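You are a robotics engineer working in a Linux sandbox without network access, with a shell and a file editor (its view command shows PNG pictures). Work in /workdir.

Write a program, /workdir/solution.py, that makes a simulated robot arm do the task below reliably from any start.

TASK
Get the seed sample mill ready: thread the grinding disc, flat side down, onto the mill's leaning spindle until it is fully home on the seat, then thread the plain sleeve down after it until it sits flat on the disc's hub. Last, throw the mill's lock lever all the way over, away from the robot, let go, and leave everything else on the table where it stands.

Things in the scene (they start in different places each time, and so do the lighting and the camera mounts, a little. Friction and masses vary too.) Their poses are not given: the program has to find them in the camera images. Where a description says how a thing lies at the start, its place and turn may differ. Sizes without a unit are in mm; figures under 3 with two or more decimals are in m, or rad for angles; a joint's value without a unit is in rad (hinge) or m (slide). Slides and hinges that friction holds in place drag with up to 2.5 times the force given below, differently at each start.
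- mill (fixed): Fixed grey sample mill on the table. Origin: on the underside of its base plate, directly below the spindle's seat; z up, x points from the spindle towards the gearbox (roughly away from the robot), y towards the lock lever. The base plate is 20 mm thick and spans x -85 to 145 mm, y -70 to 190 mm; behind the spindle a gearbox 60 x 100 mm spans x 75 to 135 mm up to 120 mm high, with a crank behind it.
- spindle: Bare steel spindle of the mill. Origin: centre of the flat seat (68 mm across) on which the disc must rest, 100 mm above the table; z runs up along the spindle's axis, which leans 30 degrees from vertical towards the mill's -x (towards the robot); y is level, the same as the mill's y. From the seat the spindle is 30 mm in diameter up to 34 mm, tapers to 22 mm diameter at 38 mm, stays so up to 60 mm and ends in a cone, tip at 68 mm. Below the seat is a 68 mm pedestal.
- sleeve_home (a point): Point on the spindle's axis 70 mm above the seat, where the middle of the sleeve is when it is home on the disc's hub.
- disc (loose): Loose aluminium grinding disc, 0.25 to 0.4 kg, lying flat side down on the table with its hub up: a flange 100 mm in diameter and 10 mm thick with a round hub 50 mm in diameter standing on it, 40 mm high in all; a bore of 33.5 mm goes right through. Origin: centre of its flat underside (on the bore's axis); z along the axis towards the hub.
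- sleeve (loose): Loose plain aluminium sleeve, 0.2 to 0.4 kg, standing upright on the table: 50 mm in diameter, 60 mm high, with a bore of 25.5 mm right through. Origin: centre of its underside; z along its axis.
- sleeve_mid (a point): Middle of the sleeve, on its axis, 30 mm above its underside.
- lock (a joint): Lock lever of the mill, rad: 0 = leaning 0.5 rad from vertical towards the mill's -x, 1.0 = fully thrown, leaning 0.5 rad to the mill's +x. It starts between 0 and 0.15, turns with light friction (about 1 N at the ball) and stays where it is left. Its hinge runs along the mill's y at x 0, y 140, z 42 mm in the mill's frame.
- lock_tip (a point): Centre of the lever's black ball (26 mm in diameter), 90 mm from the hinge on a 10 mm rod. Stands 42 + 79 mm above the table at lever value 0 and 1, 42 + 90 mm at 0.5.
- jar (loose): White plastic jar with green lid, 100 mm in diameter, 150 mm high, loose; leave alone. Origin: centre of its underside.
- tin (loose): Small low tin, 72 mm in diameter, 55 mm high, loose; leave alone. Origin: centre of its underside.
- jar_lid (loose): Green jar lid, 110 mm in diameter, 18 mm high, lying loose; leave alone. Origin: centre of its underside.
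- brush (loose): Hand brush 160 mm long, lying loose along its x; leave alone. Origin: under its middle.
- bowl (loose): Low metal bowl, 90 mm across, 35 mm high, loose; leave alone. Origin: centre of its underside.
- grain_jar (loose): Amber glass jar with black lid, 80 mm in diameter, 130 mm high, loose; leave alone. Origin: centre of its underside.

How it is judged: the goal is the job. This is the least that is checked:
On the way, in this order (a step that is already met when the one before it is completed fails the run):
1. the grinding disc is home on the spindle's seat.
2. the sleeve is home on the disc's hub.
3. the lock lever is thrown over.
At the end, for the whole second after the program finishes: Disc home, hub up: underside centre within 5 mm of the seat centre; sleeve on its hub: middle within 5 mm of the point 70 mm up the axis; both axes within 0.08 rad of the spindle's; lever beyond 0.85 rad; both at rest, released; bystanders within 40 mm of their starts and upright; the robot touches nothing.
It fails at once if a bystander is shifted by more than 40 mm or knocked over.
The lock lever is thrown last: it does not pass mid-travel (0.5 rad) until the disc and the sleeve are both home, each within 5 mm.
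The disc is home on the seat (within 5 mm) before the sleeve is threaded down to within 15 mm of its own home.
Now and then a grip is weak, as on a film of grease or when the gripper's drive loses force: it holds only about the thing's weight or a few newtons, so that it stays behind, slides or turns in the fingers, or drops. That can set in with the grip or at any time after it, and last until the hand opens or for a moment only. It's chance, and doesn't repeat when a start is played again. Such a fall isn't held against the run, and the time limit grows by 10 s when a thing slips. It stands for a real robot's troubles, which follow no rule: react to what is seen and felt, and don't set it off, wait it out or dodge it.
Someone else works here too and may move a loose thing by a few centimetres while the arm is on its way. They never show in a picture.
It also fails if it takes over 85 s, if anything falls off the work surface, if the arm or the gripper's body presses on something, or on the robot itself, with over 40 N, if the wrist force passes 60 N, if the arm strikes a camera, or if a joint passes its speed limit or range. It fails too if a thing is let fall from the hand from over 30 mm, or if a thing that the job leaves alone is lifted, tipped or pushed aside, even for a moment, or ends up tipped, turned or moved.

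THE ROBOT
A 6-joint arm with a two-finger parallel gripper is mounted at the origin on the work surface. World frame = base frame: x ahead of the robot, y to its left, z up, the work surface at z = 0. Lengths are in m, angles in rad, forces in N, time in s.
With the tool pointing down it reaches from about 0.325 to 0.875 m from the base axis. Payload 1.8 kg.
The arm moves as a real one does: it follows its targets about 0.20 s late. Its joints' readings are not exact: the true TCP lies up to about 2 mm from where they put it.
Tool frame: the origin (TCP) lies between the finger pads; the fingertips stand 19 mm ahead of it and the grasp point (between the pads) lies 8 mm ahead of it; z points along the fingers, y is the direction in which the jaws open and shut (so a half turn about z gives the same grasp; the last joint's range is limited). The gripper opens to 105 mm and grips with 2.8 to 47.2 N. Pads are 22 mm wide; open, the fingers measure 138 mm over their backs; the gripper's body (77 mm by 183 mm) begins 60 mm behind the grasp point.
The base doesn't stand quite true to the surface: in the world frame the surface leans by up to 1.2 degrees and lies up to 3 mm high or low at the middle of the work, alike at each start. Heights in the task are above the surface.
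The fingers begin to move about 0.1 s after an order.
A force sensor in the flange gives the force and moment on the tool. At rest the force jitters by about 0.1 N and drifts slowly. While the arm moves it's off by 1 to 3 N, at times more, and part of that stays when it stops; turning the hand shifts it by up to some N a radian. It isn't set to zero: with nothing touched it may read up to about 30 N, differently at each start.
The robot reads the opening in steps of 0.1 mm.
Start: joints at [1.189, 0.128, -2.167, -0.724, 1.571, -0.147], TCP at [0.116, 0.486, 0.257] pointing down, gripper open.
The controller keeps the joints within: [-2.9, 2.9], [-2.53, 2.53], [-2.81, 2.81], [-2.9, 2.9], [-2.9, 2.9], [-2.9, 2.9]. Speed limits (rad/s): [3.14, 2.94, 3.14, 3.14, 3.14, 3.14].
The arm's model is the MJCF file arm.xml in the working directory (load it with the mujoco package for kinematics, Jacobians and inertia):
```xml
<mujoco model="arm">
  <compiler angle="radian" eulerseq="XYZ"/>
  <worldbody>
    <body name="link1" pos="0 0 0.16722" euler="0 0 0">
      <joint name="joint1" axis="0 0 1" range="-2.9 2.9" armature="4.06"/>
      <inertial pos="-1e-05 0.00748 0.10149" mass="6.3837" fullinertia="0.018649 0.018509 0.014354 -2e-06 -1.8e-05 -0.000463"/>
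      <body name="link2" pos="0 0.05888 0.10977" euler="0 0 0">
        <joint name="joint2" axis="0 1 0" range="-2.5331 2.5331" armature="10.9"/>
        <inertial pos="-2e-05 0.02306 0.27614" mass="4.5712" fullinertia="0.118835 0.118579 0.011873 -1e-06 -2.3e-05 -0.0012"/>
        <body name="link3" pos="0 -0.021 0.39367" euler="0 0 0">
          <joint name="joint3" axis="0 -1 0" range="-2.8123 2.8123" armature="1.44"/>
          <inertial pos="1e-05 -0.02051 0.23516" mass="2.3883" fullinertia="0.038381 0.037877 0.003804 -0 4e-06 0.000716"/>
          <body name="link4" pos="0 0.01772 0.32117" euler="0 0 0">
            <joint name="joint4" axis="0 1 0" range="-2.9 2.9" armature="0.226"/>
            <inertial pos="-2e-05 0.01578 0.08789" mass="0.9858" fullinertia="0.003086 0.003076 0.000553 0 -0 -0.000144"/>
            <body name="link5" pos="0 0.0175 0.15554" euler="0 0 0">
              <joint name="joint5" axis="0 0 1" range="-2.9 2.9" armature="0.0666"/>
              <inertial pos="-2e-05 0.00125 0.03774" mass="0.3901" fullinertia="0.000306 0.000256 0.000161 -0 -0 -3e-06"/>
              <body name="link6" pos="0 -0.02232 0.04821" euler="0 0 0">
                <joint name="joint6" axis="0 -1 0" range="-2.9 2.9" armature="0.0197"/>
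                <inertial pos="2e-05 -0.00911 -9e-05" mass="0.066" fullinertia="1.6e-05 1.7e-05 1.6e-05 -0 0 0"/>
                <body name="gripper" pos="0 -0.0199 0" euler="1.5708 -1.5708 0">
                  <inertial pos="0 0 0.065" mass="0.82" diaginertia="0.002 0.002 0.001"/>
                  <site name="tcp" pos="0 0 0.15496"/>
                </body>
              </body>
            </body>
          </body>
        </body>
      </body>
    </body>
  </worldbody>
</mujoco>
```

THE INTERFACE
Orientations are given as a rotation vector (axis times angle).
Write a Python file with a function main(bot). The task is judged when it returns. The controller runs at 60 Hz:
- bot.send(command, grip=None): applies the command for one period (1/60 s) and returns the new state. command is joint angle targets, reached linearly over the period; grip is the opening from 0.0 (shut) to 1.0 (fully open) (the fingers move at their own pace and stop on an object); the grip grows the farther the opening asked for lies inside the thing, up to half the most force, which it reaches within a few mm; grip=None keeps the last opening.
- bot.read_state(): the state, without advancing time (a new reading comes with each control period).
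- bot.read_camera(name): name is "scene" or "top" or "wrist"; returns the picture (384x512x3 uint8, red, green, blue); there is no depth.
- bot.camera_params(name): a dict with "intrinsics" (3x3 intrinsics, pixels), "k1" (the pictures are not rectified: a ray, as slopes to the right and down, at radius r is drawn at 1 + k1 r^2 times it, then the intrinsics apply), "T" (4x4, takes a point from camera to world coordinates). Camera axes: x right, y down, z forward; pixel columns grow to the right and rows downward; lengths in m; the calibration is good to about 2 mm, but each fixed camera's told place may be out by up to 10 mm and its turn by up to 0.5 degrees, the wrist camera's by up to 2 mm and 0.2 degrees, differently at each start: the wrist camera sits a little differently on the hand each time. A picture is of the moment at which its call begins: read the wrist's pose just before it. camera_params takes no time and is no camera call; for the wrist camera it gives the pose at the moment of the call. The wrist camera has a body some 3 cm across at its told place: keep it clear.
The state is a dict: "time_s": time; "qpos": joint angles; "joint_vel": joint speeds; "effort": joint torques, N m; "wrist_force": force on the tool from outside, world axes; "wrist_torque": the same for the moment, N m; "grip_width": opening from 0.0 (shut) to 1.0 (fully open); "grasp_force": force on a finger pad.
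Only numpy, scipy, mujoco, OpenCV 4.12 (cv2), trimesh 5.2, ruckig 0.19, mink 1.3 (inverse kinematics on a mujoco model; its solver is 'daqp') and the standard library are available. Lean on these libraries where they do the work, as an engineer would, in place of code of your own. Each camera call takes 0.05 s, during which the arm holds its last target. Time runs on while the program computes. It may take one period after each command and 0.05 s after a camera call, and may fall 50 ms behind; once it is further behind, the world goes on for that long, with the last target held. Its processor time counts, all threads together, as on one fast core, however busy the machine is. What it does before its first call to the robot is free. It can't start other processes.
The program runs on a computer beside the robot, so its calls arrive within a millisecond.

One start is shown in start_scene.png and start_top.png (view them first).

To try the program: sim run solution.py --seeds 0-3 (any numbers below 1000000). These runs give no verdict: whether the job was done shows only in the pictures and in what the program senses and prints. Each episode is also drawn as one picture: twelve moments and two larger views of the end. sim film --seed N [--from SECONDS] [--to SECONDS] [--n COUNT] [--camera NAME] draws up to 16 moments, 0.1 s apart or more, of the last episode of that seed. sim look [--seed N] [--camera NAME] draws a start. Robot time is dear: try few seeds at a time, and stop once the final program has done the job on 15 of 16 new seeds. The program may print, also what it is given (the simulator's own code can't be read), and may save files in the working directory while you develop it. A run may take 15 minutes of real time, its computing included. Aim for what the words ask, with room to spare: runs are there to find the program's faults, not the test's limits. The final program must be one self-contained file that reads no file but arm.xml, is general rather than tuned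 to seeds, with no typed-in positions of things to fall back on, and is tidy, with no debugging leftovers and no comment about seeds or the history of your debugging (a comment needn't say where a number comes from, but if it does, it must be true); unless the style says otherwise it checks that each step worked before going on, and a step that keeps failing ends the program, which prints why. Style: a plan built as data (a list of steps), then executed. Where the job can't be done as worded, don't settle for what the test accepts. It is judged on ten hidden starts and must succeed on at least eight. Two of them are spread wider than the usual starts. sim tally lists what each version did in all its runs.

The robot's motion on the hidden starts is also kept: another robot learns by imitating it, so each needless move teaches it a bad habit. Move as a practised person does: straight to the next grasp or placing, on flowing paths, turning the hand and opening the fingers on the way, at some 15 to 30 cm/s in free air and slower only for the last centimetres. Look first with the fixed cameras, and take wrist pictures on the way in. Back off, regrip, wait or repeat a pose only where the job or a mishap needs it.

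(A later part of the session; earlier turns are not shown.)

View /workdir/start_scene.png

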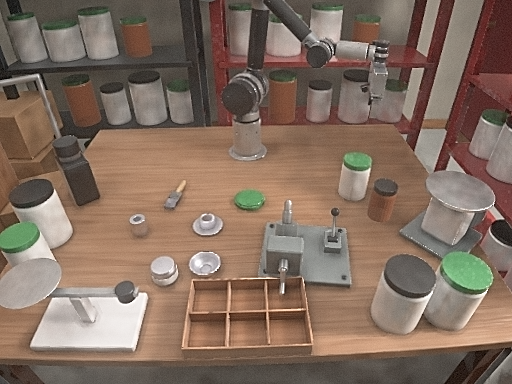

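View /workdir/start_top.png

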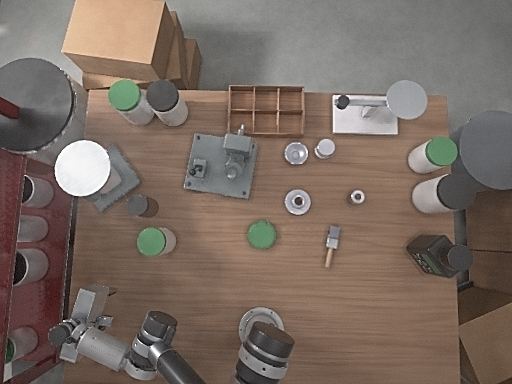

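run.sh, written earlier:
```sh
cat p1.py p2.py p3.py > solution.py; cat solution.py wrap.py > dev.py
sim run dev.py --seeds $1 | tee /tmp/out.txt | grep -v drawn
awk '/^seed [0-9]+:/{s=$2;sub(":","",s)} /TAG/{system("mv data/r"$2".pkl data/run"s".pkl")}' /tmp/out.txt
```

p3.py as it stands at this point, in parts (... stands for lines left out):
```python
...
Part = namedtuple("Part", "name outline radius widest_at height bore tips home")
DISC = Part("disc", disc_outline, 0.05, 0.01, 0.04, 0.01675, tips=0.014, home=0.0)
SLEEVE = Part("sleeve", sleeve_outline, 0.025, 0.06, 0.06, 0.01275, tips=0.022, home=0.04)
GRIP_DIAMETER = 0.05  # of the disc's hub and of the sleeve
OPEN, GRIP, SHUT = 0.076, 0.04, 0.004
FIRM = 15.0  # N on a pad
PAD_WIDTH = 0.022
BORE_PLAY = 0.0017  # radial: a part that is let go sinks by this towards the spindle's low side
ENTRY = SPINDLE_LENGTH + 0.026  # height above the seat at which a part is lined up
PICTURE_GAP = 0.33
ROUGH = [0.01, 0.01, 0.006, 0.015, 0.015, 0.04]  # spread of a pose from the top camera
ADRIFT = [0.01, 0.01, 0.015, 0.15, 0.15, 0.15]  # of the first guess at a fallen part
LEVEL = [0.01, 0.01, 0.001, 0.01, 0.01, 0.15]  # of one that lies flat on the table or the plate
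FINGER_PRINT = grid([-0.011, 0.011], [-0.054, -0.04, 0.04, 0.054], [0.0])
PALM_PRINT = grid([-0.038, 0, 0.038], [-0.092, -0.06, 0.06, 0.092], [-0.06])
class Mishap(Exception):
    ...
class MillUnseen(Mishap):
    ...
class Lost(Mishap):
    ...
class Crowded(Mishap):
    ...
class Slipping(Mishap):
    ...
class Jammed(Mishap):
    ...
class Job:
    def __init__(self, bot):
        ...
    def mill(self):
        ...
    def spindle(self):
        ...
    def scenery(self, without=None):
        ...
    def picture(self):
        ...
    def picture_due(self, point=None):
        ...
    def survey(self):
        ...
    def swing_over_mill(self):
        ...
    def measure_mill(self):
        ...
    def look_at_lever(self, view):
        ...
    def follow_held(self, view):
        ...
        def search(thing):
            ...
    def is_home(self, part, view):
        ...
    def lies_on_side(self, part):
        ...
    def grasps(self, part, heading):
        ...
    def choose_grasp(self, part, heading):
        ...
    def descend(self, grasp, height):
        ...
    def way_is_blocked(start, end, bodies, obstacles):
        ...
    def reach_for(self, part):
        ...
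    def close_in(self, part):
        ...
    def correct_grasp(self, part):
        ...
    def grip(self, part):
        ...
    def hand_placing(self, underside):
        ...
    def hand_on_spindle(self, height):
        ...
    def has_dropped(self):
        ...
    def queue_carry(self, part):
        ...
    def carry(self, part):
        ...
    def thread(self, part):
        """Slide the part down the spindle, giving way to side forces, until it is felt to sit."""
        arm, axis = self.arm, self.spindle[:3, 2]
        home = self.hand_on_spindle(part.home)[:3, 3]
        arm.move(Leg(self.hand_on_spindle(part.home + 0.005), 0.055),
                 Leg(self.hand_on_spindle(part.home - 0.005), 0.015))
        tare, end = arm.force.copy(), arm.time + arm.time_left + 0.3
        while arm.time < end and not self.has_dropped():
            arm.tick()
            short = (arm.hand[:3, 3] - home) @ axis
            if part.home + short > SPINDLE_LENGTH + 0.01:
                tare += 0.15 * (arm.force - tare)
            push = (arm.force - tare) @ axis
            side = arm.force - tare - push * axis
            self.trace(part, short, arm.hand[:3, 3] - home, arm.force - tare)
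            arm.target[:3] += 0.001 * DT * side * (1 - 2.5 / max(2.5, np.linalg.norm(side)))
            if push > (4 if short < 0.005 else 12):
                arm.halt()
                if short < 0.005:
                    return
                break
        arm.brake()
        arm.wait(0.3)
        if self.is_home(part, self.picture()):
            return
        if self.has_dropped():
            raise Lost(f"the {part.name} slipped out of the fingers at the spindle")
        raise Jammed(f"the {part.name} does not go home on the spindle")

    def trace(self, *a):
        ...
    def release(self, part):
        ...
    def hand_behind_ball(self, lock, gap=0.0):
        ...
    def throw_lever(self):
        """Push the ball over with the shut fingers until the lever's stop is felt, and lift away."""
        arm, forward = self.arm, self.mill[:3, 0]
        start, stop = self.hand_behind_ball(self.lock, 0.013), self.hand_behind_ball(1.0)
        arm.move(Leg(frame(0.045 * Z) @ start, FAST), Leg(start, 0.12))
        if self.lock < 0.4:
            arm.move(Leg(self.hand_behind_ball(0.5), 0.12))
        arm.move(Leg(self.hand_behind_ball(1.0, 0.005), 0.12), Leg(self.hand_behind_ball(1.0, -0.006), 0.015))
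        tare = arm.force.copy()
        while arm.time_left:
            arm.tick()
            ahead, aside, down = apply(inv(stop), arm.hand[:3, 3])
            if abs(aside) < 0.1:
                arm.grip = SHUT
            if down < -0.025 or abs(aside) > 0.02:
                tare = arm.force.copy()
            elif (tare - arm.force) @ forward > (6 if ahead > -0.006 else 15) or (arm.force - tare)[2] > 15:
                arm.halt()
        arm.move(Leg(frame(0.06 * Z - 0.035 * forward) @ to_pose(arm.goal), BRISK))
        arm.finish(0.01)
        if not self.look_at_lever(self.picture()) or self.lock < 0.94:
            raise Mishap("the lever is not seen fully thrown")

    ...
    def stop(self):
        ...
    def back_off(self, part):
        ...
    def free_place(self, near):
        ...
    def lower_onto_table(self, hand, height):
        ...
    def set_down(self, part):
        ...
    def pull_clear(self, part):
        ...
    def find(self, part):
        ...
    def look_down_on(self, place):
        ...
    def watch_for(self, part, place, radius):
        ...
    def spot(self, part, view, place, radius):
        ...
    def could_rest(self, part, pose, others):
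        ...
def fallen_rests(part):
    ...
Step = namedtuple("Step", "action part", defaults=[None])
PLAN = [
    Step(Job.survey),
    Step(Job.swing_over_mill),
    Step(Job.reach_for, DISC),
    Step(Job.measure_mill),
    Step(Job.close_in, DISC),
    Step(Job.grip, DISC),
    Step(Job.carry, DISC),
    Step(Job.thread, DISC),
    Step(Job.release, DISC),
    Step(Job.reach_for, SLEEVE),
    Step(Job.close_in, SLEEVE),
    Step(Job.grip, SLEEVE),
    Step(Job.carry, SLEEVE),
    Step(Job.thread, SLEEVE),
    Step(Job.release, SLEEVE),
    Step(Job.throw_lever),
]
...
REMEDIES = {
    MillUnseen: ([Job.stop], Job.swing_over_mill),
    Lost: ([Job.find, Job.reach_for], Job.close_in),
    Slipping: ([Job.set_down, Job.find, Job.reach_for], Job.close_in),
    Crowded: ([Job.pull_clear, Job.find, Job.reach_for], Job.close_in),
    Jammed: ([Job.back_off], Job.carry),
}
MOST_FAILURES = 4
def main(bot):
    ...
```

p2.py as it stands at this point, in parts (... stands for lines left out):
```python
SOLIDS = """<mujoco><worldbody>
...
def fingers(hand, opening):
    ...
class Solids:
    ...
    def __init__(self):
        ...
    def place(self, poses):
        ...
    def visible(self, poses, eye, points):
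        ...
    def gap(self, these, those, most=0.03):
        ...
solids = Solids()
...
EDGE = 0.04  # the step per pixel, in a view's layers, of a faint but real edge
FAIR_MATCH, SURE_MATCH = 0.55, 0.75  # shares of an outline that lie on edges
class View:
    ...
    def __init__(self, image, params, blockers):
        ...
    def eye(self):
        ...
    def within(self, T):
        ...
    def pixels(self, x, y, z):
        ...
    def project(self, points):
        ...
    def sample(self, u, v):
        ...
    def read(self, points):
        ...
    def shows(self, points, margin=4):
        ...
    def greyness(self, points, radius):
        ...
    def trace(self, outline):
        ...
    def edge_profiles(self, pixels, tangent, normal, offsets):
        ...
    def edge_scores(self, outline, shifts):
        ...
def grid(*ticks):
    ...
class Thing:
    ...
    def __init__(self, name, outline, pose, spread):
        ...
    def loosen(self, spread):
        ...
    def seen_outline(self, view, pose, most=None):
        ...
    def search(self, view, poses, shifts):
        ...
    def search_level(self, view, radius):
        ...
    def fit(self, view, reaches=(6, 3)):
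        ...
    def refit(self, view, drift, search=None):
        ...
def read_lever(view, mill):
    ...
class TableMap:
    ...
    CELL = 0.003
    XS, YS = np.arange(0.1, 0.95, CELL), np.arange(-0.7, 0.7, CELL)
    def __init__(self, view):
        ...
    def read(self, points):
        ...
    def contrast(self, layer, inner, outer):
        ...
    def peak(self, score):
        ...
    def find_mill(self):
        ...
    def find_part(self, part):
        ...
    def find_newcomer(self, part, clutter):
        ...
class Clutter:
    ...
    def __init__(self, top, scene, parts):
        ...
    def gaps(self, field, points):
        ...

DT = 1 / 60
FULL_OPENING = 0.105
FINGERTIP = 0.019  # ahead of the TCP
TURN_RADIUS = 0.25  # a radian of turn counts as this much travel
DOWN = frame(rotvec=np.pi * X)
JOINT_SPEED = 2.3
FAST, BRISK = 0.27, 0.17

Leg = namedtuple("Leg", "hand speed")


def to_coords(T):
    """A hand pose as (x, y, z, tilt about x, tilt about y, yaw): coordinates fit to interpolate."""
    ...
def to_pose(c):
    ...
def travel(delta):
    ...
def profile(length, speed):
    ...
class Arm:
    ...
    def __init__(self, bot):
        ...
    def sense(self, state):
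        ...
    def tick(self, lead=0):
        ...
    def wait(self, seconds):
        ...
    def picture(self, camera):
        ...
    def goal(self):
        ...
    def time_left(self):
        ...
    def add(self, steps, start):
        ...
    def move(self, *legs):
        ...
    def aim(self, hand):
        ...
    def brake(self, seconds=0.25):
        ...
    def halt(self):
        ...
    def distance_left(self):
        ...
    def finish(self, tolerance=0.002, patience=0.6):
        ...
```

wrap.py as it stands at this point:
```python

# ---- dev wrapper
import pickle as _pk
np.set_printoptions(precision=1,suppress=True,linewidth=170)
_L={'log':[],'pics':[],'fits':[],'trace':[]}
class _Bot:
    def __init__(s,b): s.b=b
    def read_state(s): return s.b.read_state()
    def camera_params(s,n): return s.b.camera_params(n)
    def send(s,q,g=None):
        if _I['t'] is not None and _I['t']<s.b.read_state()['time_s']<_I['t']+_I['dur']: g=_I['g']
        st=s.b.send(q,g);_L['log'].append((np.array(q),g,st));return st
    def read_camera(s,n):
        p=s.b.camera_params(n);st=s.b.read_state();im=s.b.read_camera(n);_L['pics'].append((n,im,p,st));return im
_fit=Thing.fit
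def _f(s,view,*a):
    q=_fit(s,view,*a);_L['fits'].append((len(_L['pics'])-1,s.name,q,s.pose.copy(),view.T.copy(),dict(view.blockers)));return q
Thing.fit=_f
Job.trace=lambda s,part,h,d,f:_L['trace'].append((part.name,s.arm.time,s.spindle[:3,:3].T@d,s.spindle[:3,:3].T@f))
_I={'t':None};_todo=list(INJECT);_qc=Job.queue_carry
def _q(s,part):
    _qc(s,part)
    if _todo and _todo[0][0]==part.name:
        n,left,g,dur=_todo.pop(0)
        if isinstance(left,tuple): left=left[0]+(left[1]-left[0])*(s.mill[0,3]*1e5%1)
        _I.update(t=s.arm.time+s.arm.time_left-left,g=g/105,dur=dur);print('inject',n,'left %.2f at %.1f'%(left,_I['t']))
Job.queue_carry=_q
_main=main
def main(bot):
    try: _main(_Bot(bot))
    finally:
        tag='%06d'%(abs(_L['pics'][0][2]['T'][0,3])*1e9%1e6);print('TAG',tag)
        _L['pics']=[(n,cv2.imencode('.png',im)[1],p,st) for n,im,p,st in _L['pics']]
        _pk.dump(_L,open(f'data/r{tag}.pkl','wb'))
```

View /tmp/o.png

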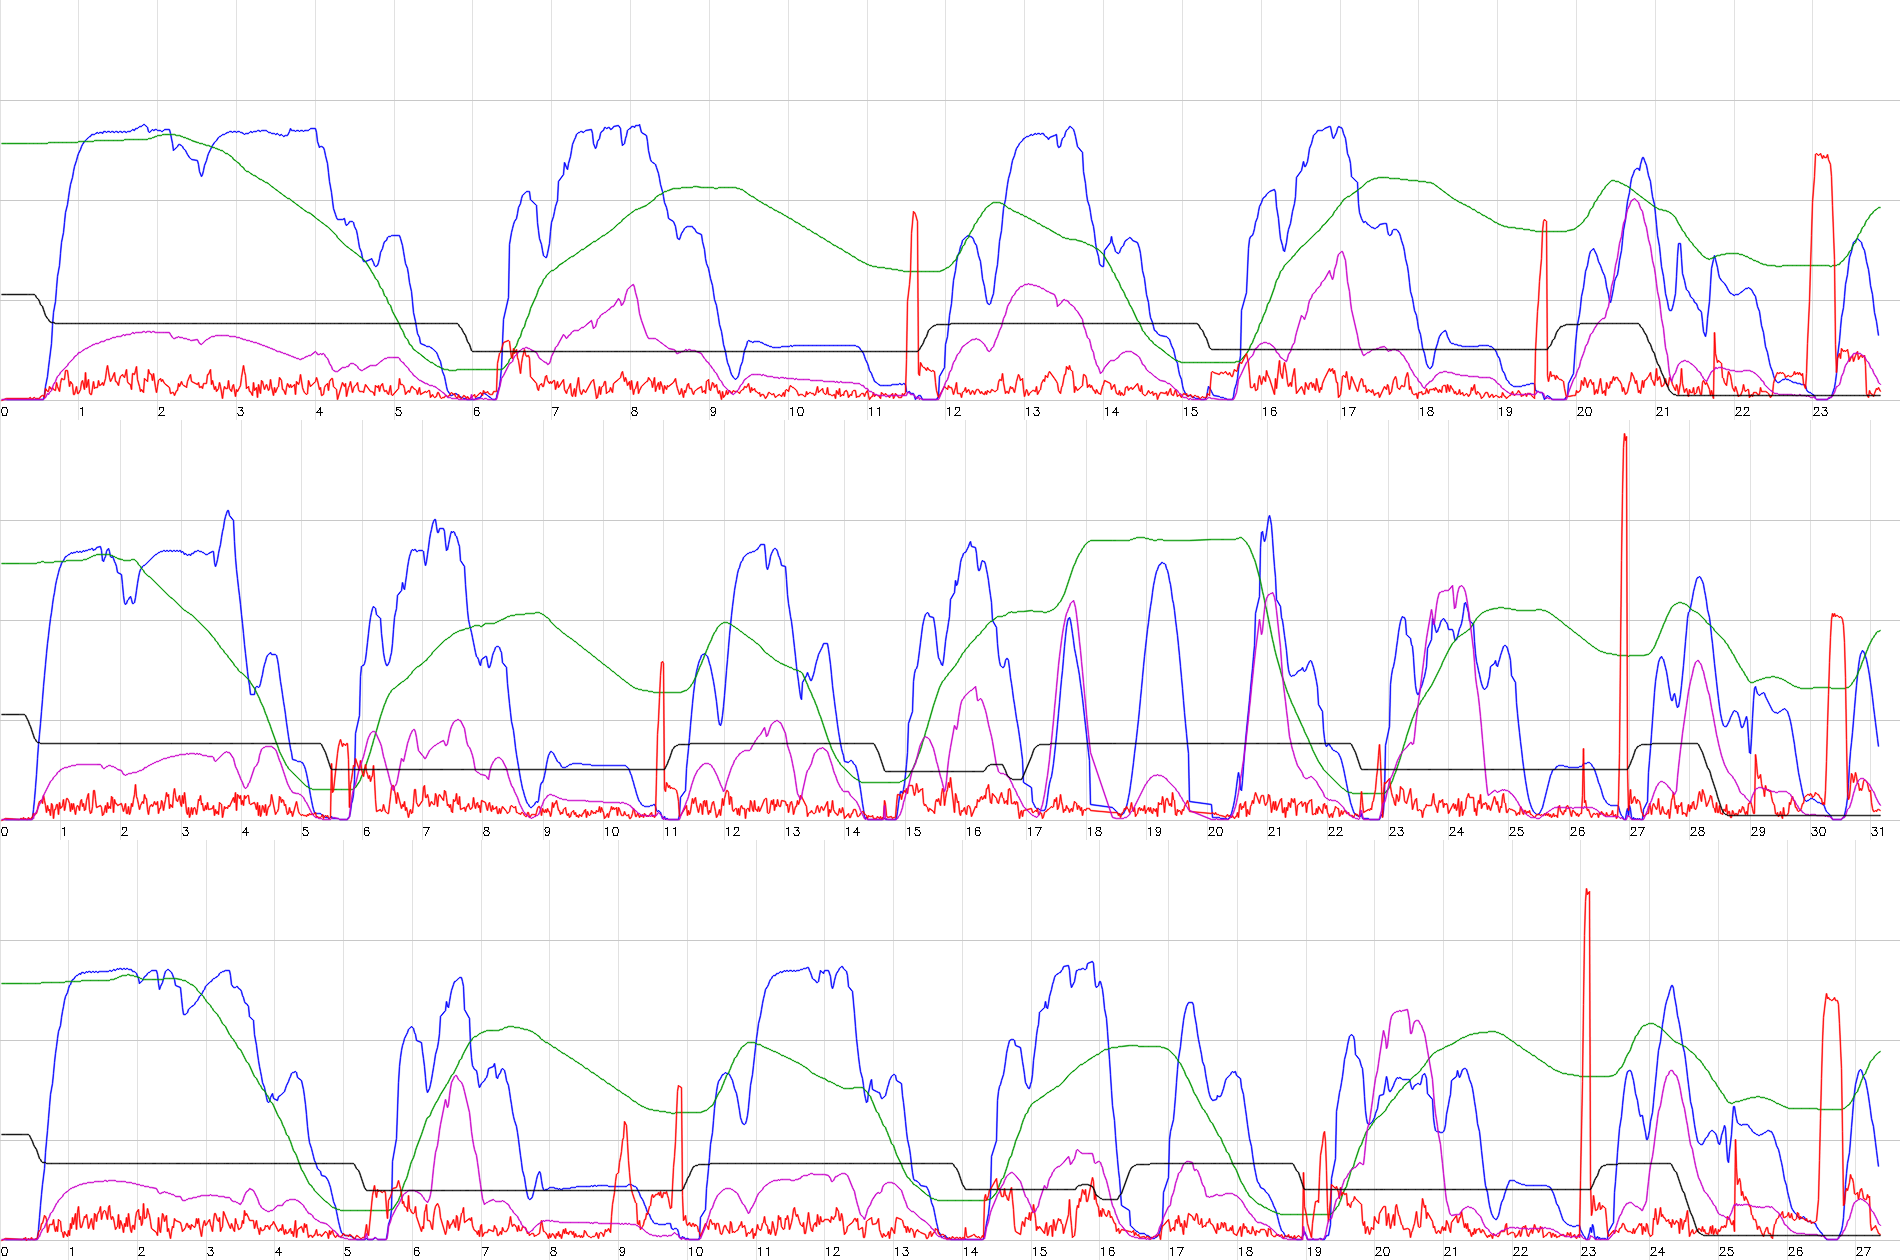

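```bash
cd /workdir; python ana.py 23 t | head -24; cat > fr.py <<'E'
import sys,pickle,numpy as np,cv2
from scipy.signal import lfilter
from scipy.optimize import least_squares
np.set_printoptions(precision=3,suppress=True,linewidth=170)
DT=1/60
def load(seed):
    L=pickle.load(open(f'data/run{seed}.pkl','rb'))['log'];t=np.array([l[2]['time_s'] for l in L]);tt=np.arange(t[0],t[-1],DT)
    Q=np.array([l[0] for l in L])[np.searchsorted(t,tt+1e-3)-1];A=np.array([np.interp(tt,t,[l[2]['qpos'][j] for l in L]) for j in range(6)]).T
    return tt,Q,A
def lp(x,T): a=np.exp(-DT/T);return lfilter([1-a],[1,-a],x-x[0])+x[0]
def ref(q,p): n=np.arange(len(q));return lp(lp(np.interp(n-p[0]/DT,n,q),p[1]),p[2])
def dahl(q,d):
    s=0;o=[0]
    for x in np.diff(q): s=min(1,max(-1,s+x/d));o.append(s)
    return np.array(o)
if __name__=='__main__':
  for seed in sys.argv[1:]:
    tt,Q,A=load(seed);rows=[]
    for j in range(6):
        s=dahl(A[:,j],1.5e-4)
        f=lambda p:(ref(Q[:,j],p)-A[:,j]-p[3]*1e-3*(s-lp(s,p[4])))*1e3
        r=least_squares(f,[.05,.1,.04,2,.16],loss='soft_l1',f_scale=.3,bounds=([0,.005,.005,-9,.05],[.3,.3,.3,20,1]));print(seed,j,r.x,r.fun.std())
        im=np.full((200,1900,3),255,np.uint8)
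        for y,c in [((ref(Q[:,j],r.x)-A[:,j])*1e3,(255,0,0)),(r.fun,(0,0,255)),(s,(0,150,0))]: cv2.polylines(im,[np.c_[tt*1880/tt[-1],100-y*12].astype(np.int32)],False,c,1,cv2.LINE_AA)
        rows.append(im)
  cv2.imwrite('/tmp/o.png',np.vstack(rows))
E
python fr.py 1 2 5 3
```

View /tmp/o.png

```text
disc 7.47 [  2.3 -21.5  98.5] [0.2 0.1 0.1]
disc 7.56 [  2.2 -12.4  97.4] [-0.2 -0.1 -0.0]
disc 7.64 [ 1.6 -6.5 96.0] [ 0.5 -0.2  0.1]
disc 7.72 [ 1.1 -3.4 94.2] [ 0.0 -0.1  0.5]
disc 7.81 [ 0.1 -1.9 90.5] [-0.2 -0.1  0.3]
disc 7.89 [-1.2 -1.2 85.4] [-0.8 -0.3  0.1]
disc 7.97 [-1.0 -0.7 81.2] [ 0.0  0.1 -0.0]
disc 8.06 [-0.9 -0.5 76.8] [ 0.3 -0.1 -0.5]
disc 8.14 [-0.7 -0.3 72.5] [ 0.3  0.0 -0.1]
disc 8.22 [-0.5 -0.1 68.3] [ 0.2  0.6 -0.1]
disc 8.31 [-0.3  0.0 64.0] [0.1 0.3 0.4]
disc 8.39 [-0.2  0.2 59.6] [0.1 0.0 0.0]
disc 8.47 [-0.2  0.4 55.2] [ 0.2 -0.0  0.3]
disc 8.56 [-0.2  0.6 50.7] [ 0.4 -0.0  0.1]
disc 8.64 [-0.2  0.8 46.2] [0.3 0.1 0.1]
disc 8.72 [-0.2  0.9 41.7] [ 0.2 -0.0 -0.1]
disc 8.81 [-0.2  1.1 37.2] [-0.2 -0.4  0.1]
disc 8.89 [-0.2  1.2 32.7] [-0.0 -0.9  0.1]
disc 8.97 [-0.2  1.3 28.3] [ 0.8 -5.0  0.7]
disc 9.06 [-0.1  1.3 23.8] [ 0.8 -8.5  1.7]
disc 9.14 [-0.1  1.2 19.3] [ 0.8 -9.5  2.1]
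disc 9.22 [-0.1  1.1 14.7] [ 0.8 -5.6  1.4]
disc 9.31 [-0.2  1.1 10.5] [ 1.8 -4.6  1.2]
disc 9.39 [-0.3  0.9  7.2] [ 1.9 -3.1  0.8]
1 0 [0.052 0.081 0.07  6.917 1.   ] 3.528542827252903
1 1 [0.088 0.058 0.058 4.06  0.739] 3.925667305725691
1 2 [0.076 0.122 0.012 4.536 1.   ] 3.080949414434519
1 3 [0.04  0.108 0.058 4.918 0.421] 1.9617653513275095
1 4 [0.069 0.135 0.005 0.909 0.14 ] 0.999858354708677
1 5 [0.059 0.123 0.027 1.364 0.679] 1.2802993542314618
2 0 [0.05  0.077 0.077 4.693 0.385] 2.5985594038300275
2 1 [0.089 0.088 0.031 4.174 0.359] 3.9197361333803458
2 2 [0.079 0.119 0.012 3.731 0.999] 2.5602070275450908
2 3 [0.049 0.113 0.043 4.571 0.276] 2.298904428216915
2 4 [0.048 0.12  0.035 0.747 0.758] 1.408804567316443
2 5 [0.047 0.114 0.044 1.299 0.251] 1.1028621899774453
5 0 [ 0.009  0.096  0.096 10.575  1.   ] 3.0486455539766206
5 1 [0.113 0.082 0.019 3.924 0.158] 3.9563843267834966
5 2 [0.078 0.133 0.005 4.037 0.319] 2.631423887378445
5 3 [0.06  0.127 0.021 4.166 0.324] 2.7161139719480265
5 4 [0.066 0.143 0.005 1.155 0.121] 1.0607195783857069
5 5 [0.062 0.129 0.019 2.154 1.   ] 0.8151581230067779
3 0 [0.052 0.08  0.08  7.336 1.   ] 3.1263484792203386
3 1 [0.081 0.062 0.062 6.081 0.879] 3.6089457016055686
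3 2 [0.081 0.128 0.014 4.529 0.269] 3.3077408680817553
3 3 [0.054 0.114 0.045 5.145 0.524] 2.21924999337678
3 4 [0.081 0.138 0.005 1.151 0.142] 1.2595623689603133
3 5 [0.05  0.11  0.051 0.752 0.499] 1.401692471594424
```

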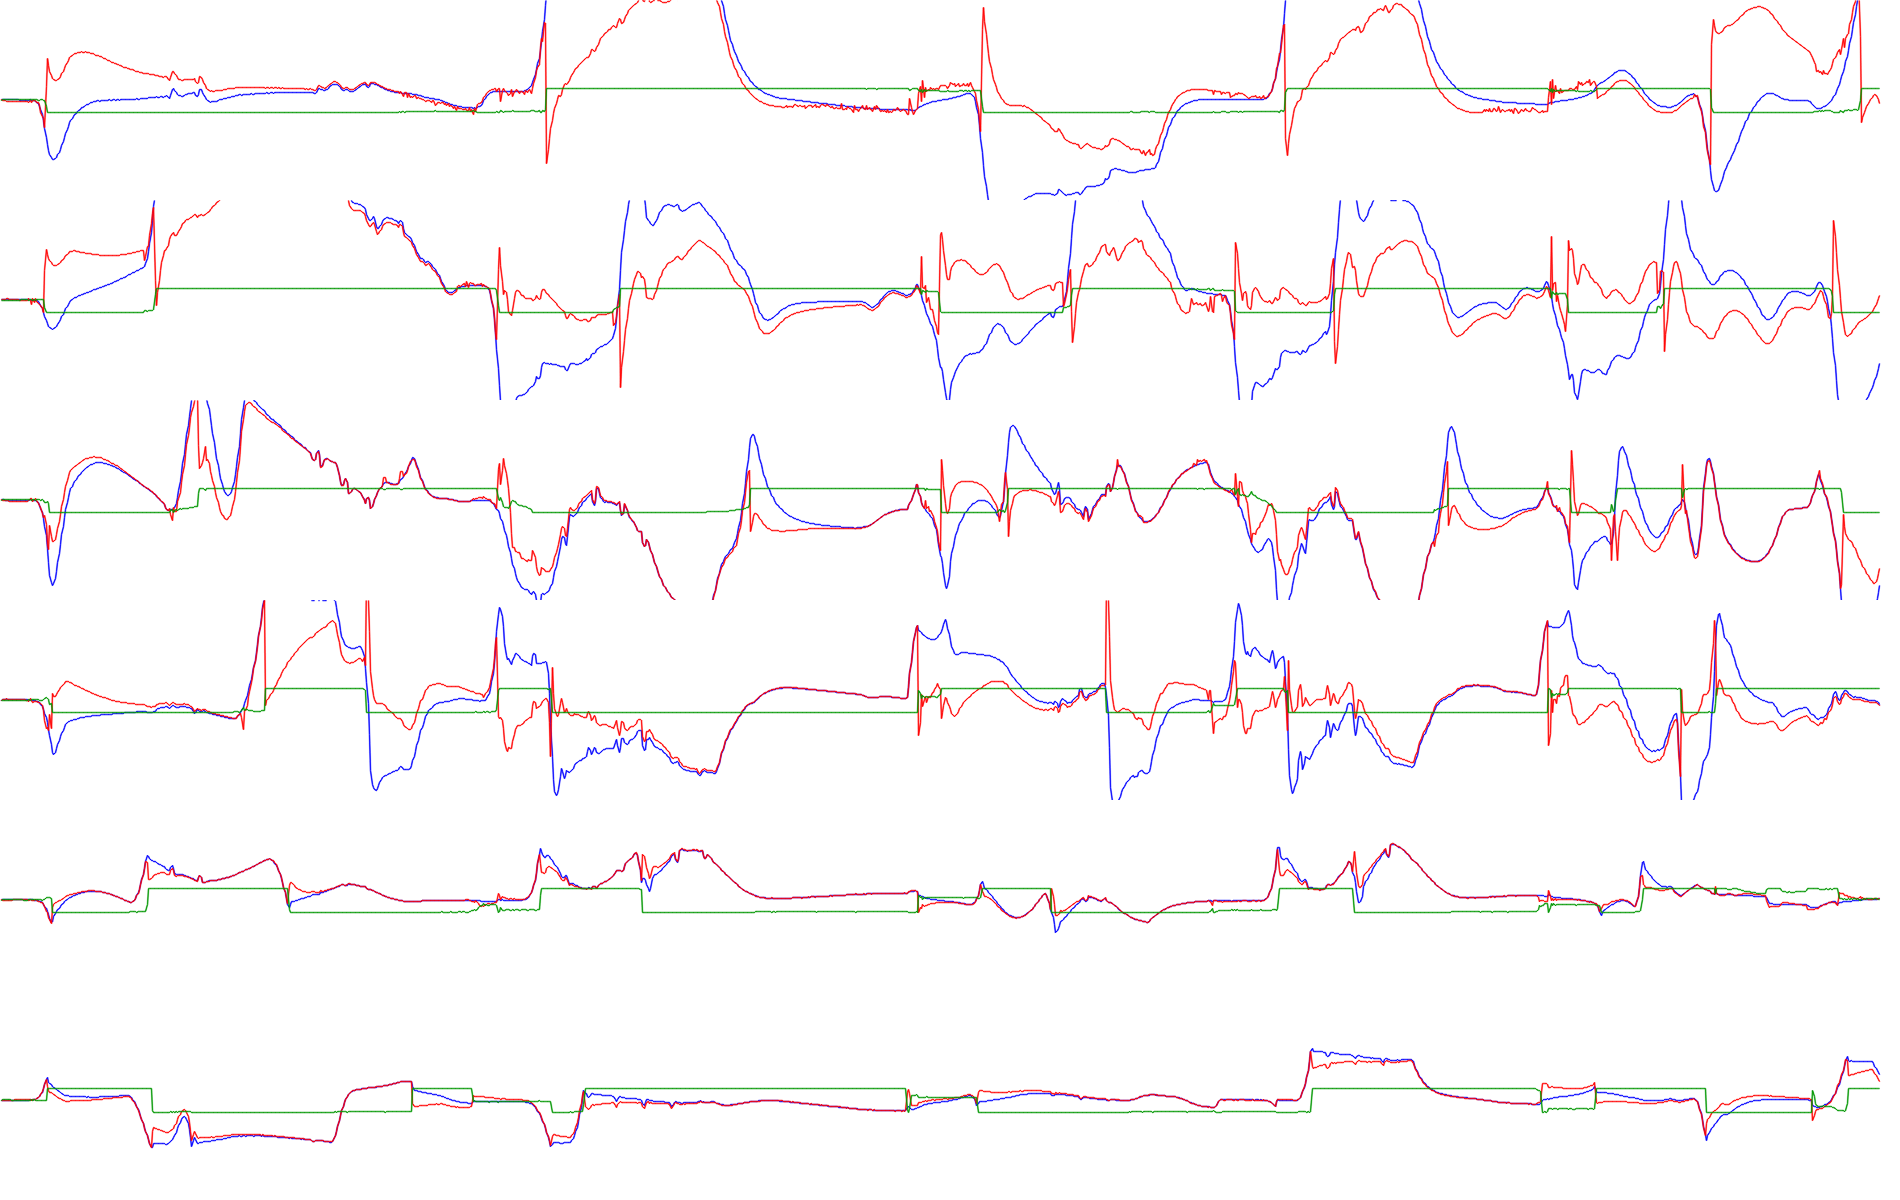

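```bash
cd /workdir; python - <<'E'
s=open('p3.py').read()
s=s.replace('''part.home + 0.005), 0.055),
                 Leg(self.hand_on_spindle(part.home - 0.005), 0.015))''','''part.home + 0.004), 0.055),
                 Leg(self.hand_on_spindle(part.home - 0.005), CREEP))''')
s=s.replace("Leg(frame(0.045 * Z) @ start, FAST)","Leg(frame(0.045 * Z) @ start, 0.2)").replace("Leg(self.hand_behind_ball(1.0, 0.005), 0.12), Leg(self.hand_behind_ball(1.0, -0.006), 0.015)","Leg(self.hand_behind_ball(1.0, 0.003), 0.12), Leg(self.hand_behind_ball(1.0, -0.006), CREEP)")
open('p3.py','w').write(s)
s=open('p2.py').read()
s=s.replace("FAST, BRISK = 0.27, 0.17","FAST, BRISK, CREEP = 0.27, 0.17, 0.01")
open('p2.py','w').write(s)
w=open('wrap.py').read()
w=w.replace("        n,left,g,dur=_todo.pop(0)\n","        n,left,g,dur=_todo.pop(0)\n        if left=='jam': _I['jam']=g;return\n")
w=w.replace("_main=main","""_hs=Job.hand_on_spindle;_bo=Job.back_off;_re=Job.release
Job.hand_on_spindle=lambda s,h:frame(s.spindle[:3,:3]@np.array(_I.get('jam',[0,0,0]))*1e-3)@_hs(s,h)
def _b(s,p): _I.pop('jam',0);_bo(s,p)
def _r(s,p): _I.pop('jam',0);_re(s,p)
REMEDIES[Jammed][0][0]=_b
PLAN=[Step(_r,x.part) if x.action is _re else x for x in PLAN]
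_main=main""")
open('wrap.py','w').write(w)
E
bash run.sh 30 "('disc','jam',[0,4.5,0],0),('sleeve','jam',[4.5,0,0],0)"; bash run.sh 31 "('disc','jam',[0,15,0],0),('disc','jam',[0,0,0],0),('sleeve','jam',[-10,0,0],0)"; bash run.sh 32 "('disc',1.7,48.6,1.2),('disc','jam',[0,0,0],0),('sleeve',1.5,48.9,1.2)"
```

```text
seed 30: ran (25.72 s, 0.35 s of it while the program computed)
  peaks (forces smoothed over 0.04 s; joint_speed as a share of its limit): {'wrist_N': 19.45, 'joint_speed': 0.44}
  printed:
    Done at 24.2 s: disc and sleeve home, lever at 0.97 rad.
    TAG 065175
1 run
seed 31: ran (29.97 s, 0.4 s of it while the program computed)
  peaks (forces smoothed over 0.04 s; joint_speed as a share of its limit): {'wrist_N': 30.28, 'joint_speed': 0.4}; upsets: ['disc was moved 18 mm at 3.3 s']
  printed:
    8.8 s, thread: the disc does not go home on the spindle
    21.1 s, thread: the sleeve does not go home on the spindle
    Done at 28.4 s: disc and sleeve home, lever at 1.01 rad.
    TAG 000663
1 run
seed 32: ran (28.46 s, 0.36 s of it while the program computed)
  peaks (forces smoothed over 0.04 s; joint_speed as a share of its limit): {'wrist_N': 27.36, 'joint_speed': 0.51}
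  printed:
    inject disc left 1.70 at 6.1
    8.7 s, thread: the disc does not go home on the spindle
    10.1 s, carry: the disc is slipping in the fingers
    20.6 s, thread: the disc does not go home on the spindle
    24.0 s, thread: the disc does not go home on the spindle
    26.9 s, thread: the disc does not go home on the spindle
    Giving up: this step has failed 4 times.
    TAG 168532
1 run
```

```bash
cd /workdir; python ana.py 32 f 5 30; python ana.py 32 l 6 9 10;python ana.py 32 t | awk '$2>19' | head -40; python ana.py 32 p 7 21
```

View /tmp/o.png

```text
9 5.32 disc 0.93 [-0.7 -0.0 32.9] [0.6 0.2] 
10 5.67 disc 0.92 [-0.7 -0.1 32.9] [0.7 0.4] 
11 6.02 disc 0.92 [-1.0 -0.2 33.3] [0.9 0.5] 
12 6.37 disc 0.89 [-1.1 -0.4 33.6] [0.9 0.6] 
13 6.72 disc 0.91 [-1.0 -0.4 32.7] [0.9 0.6] 
14 7.07 mill 0.60 [436.6  57.1 143.6] [0.1 0.2] -5.5
14 7.07 disc 0.84 [-0.9 -0.5 32.6] [1.3 0.6] 
15 7.42 mill 0.57 [436.0  57.0 142.6] [0.2 0.3] -5.5
15 7.42 disc 0.89 [-1.0 -0.5 32.8] [1.3 0.5] 
16 8.70 disc 0.37 [459.8  54.9 100.5] [-28.5   3.4] 
17 9.98 disc 0.86 [-4.3 -0.2 31.4] [9.2 0.4] 
17 9.98 mill 0.79 [434.3  58.9 143.1] [0.2 0.2] -5.4
18 10.32 disc 0.87 [-4.2 -0.1 31.5] [9.0 0.3] 
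19 14.60 disc 0.99 [440.4 -86.0  -1.6] [-0.1 -0.2] 
20 14.82 disc 0.99 [440.3 -86.0  -1.9] [-0.1 -0.2] 
21 15.17 disc 0.99 [440.1 -86.1  -2.1] [-0.1 -0.2] 
22 15.52 disc 0.99 [440.0 -85.9  -2.2] [-0.1 -0.2] 
23 15.87 disc 0.99 [440.3 -86.1  -2.4] [-0.1 -0.2] 
24 16.22 disc 0.93 [440.3 -86.4  -3.3] [-0.0 -0.2] 
25 16.57 disc 0.93 [440.0 -87.0  -2.9] [-0.0 -0.2] 
26 17.25 disc 0.91 [ 0.1 -0.2 32.1] [-0.0  0.4] 
27 17.60 disc 0.94 [ 0.1 -0.2 32.1] [0.0 0.5] 
28 17.95 disc 0.89 [-0.1 -0.3 32.4] [0.2 0.5] 
29 18.30 disc 0.83 [-0.2 -0.5 32.6] [0.0 0.4] 
30 18.65 mill 0.41 [434.5  59.4 143.1] [0.2 0.3] -5.4
30 18.65 disc 0.87 [-0.4 -0.5 32.9] [0.2 0.4] 
31 19.00 mill 0.39 [436.1  59.1 143.5] [0.2 0.2] -5.3
31 19.00 disc 0.88 [-0.3 -0.5 32.7] [0.1 0.4] 
32 19.35 mill 0.74 [434.6  60.2 143.5] [0.2 0.1] -5.4
32 19.35 disc 0.85 [-0.4 -0.5 32.7] [0.2 0.4] 
33 20.65 disc 0.26 [458.1  58.1  98.6] [-28.3   2.8] 
34 21.97 disc 0.80 [-3.6 -0.2 31.3] [8.1 0.3] 
34 21.97 mill 0.74 [435.9  59.9 140.6] [0.2 0.2] -5.3
35 22.32 mill 0.79 [436.1  59.9 140.2] [0.2 0.2] -5.3
35 22.32 disc 0.83 [-3.6 -0.1 31.3] [8.0 0.1] 
36 22.67 mill 0.82 [436.4  59.9 140.3] [0.1 0.2] -5.3
36 22.67 disc 0.86 [-3.5 -0.0 31.4] [ 8.1 -0.1] 
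37 24.00 disc 0.31 [462.7  57.6  96.0] [-28.2   2.6] 
38 25.25 mill 0.85 [435.7  59.9 140.8] [0.1 0.2] -5.2
38 25.25 disc 0.91 [-3.6  0.0 31.4] [ 8.1 -0.3] 
39 25.60 mill 0.83 [435.6  59.9 140.8] [0.1 0.2] -5.2
39 25.60 disc 0.90 [-3.6  0.1 31.4] [ 8.2 -0.4] 
40 26.95 disc 0.30 [462.9  58.3  96.7] [-28.2   2.6] 
6.15 [ 552.6 -198.7  114.9] [-17.2  19.3  23.6] 49 50.0 23.6 [ 6.8 -4.0 10.3]
6.32 [ 537.5 -187.0  134.4] [-25.7  35.0  20.7] 49 50.0 23.6 [ 5.5 -3.8  8.3]
6.53 [ 509.4 -154.7  156.9] [-32.2  43.0  21.8] 49 50.0 23.6 [ 3.9 -3.8  8.7]
6.70 [ 483.8 -124.0  174.9] [-33.3  43.1  21.9] 49 50.0 23.6 [ 3.5 -1.9  8.7]
6.92 [451.1 -84.4 201.2] [-24.1  38.6  17.8] 49 50.0 23.6 [ 3.4 -2.4  9.5]
7.13 [433.1 -49.8 218.6] [-3.5 32.0 11.3] 49 50.0 23.6 [ 4.4 -3.3  6.1]
7.30 [433.0 -27.3 228.3] [-1.8 39.0 -4.6] 49 50.0 23.6 [ 4.8 -3.7  6.4]
7.52 [434.8  10.6 226.1] [ -6.8  39.2 -11.7] 40 50.0 23.6 [ 4.3 -3.4  7.4]
7.68 [432.4  39.0 217.5] [-7.3 26.3 -7.1] 40 50.0 23.6 [ 4.5 -3.4  7.2]
7.85 [429.3  57.2 212.9] [-4.4  9.4 -4.7] 40 50.0 23.6 [ 4.4 -2.2  7.3]
8.02 [427.2  63.7 211.1] [ -1.6   1.6 -11.8] 40 50.0 23.6 [ 4.0 -2.5  8.0]
8.18 [427.1  64.1 202.6] [ -1.6  -0.5 -12.3] 40 50.0 23.6 [ 4.3 -2.7  7.7]
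8.35 [426.5  64.6 193.2] [ -1.8  -2.7 -10.8] 40 50.0 23.6 [-0.5 -2.5 17.9]
8.52 [425.7  64.8 187.1] [ 0.9 -0.2  5.7] 40 50.0 23.6 [-1.2 -5.8  7.0]
8.68 [426.2  64.6 190.0] [0.4 0.0 2.8] 40 50.0 23.6 [ 4.5 -2.3  7.5]
8.90 [426.6  64.6 192.5] [-0.7  0.5  3.4] 40 50.0 23.6 [ 4.1 -2.9  7.1]
disc 19.63 [25.0  4.9 82.9] [-0.1 -0.1 -0.2]
disc 19.72 [24.1  6.6 83.4] [-0.3 -0.4 -0.2]
disc 19.80 [23.8  7.4 83.8] [-0.3 -0.2  0.1]
disc 19.88 [23.9  7.7 83.7] [ 0.0 -0.1  0.0]
disc 19.97 [23.2  7.7 81.5] [0.4 0.3 0.4]
disc 20.05 [21.1  7.8 77.3] [-0.2 -0.1  0.2]
disc 20.13 [18.6  7.8 72.6] [-0.1  0.0 -0.3]
disc 20.22 [16.0  8.3 68.2] [-0.6 -0.2  0.0]
disc 20.30 [13.8  8.7 64.5] [0.4 0.2 3.9]
disc 22.98 [15.7 12.0 73.4] [-0.2 -0.5  0.0]
disc 23.07 [17.6 11.9 76.0] [-0.6 -0.3  0.0]
disc 23.15 [18.8 10.8 77.1] [-0.4 -0.1  0.1]
disc 23.23 [19.0  9.7 77.3] [-0.3 -0.4  0.4]
disc 23.32 [18.1  8.5 75.8] [-0.3 -0.6  0.1]
disc 23.40 [16.7  7.4 73.5] [ 0.6 -0.2  0.5]
disc 23.48 [15.1  6.3 71.1] [ 0.8 -0.5  0.2]
disc 23.57 [13.7  5.4 68.9] [-0.0 -0.4  0.1]
disc 23.65 [13.2  4.8 68.0] [0.9 1.0 8.1]
disc 25.92 [20.3 10.5 77.3] [-0.0  0.4 -0.2]
disc 26.00 [19.5 10.9 76.7] [-0.5  0.4  0.1]
disc 26.08 [19.4 11.2 76.9] [-0.0  0.2  0.2]
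disc 26.17 [19.3 10.8 76.5] [0.2 0.2 0.5]
disc 26.25 [18.6  9.6 75.0] [0.4 0.5 0.3]
disc 26.33 [17.3  8.3 72.8] [ 0.2  0.6 -0.5]
disc 26.42 [15.9  7.1 70.5] [-0.2  0.4 -0.2]
disc 26.50 [14.6  6.0 68.4] [0.3 1.1 0.1]
disc 26.58 [14.0  5.2 67.3] [1.2 2.2 7.1]
```

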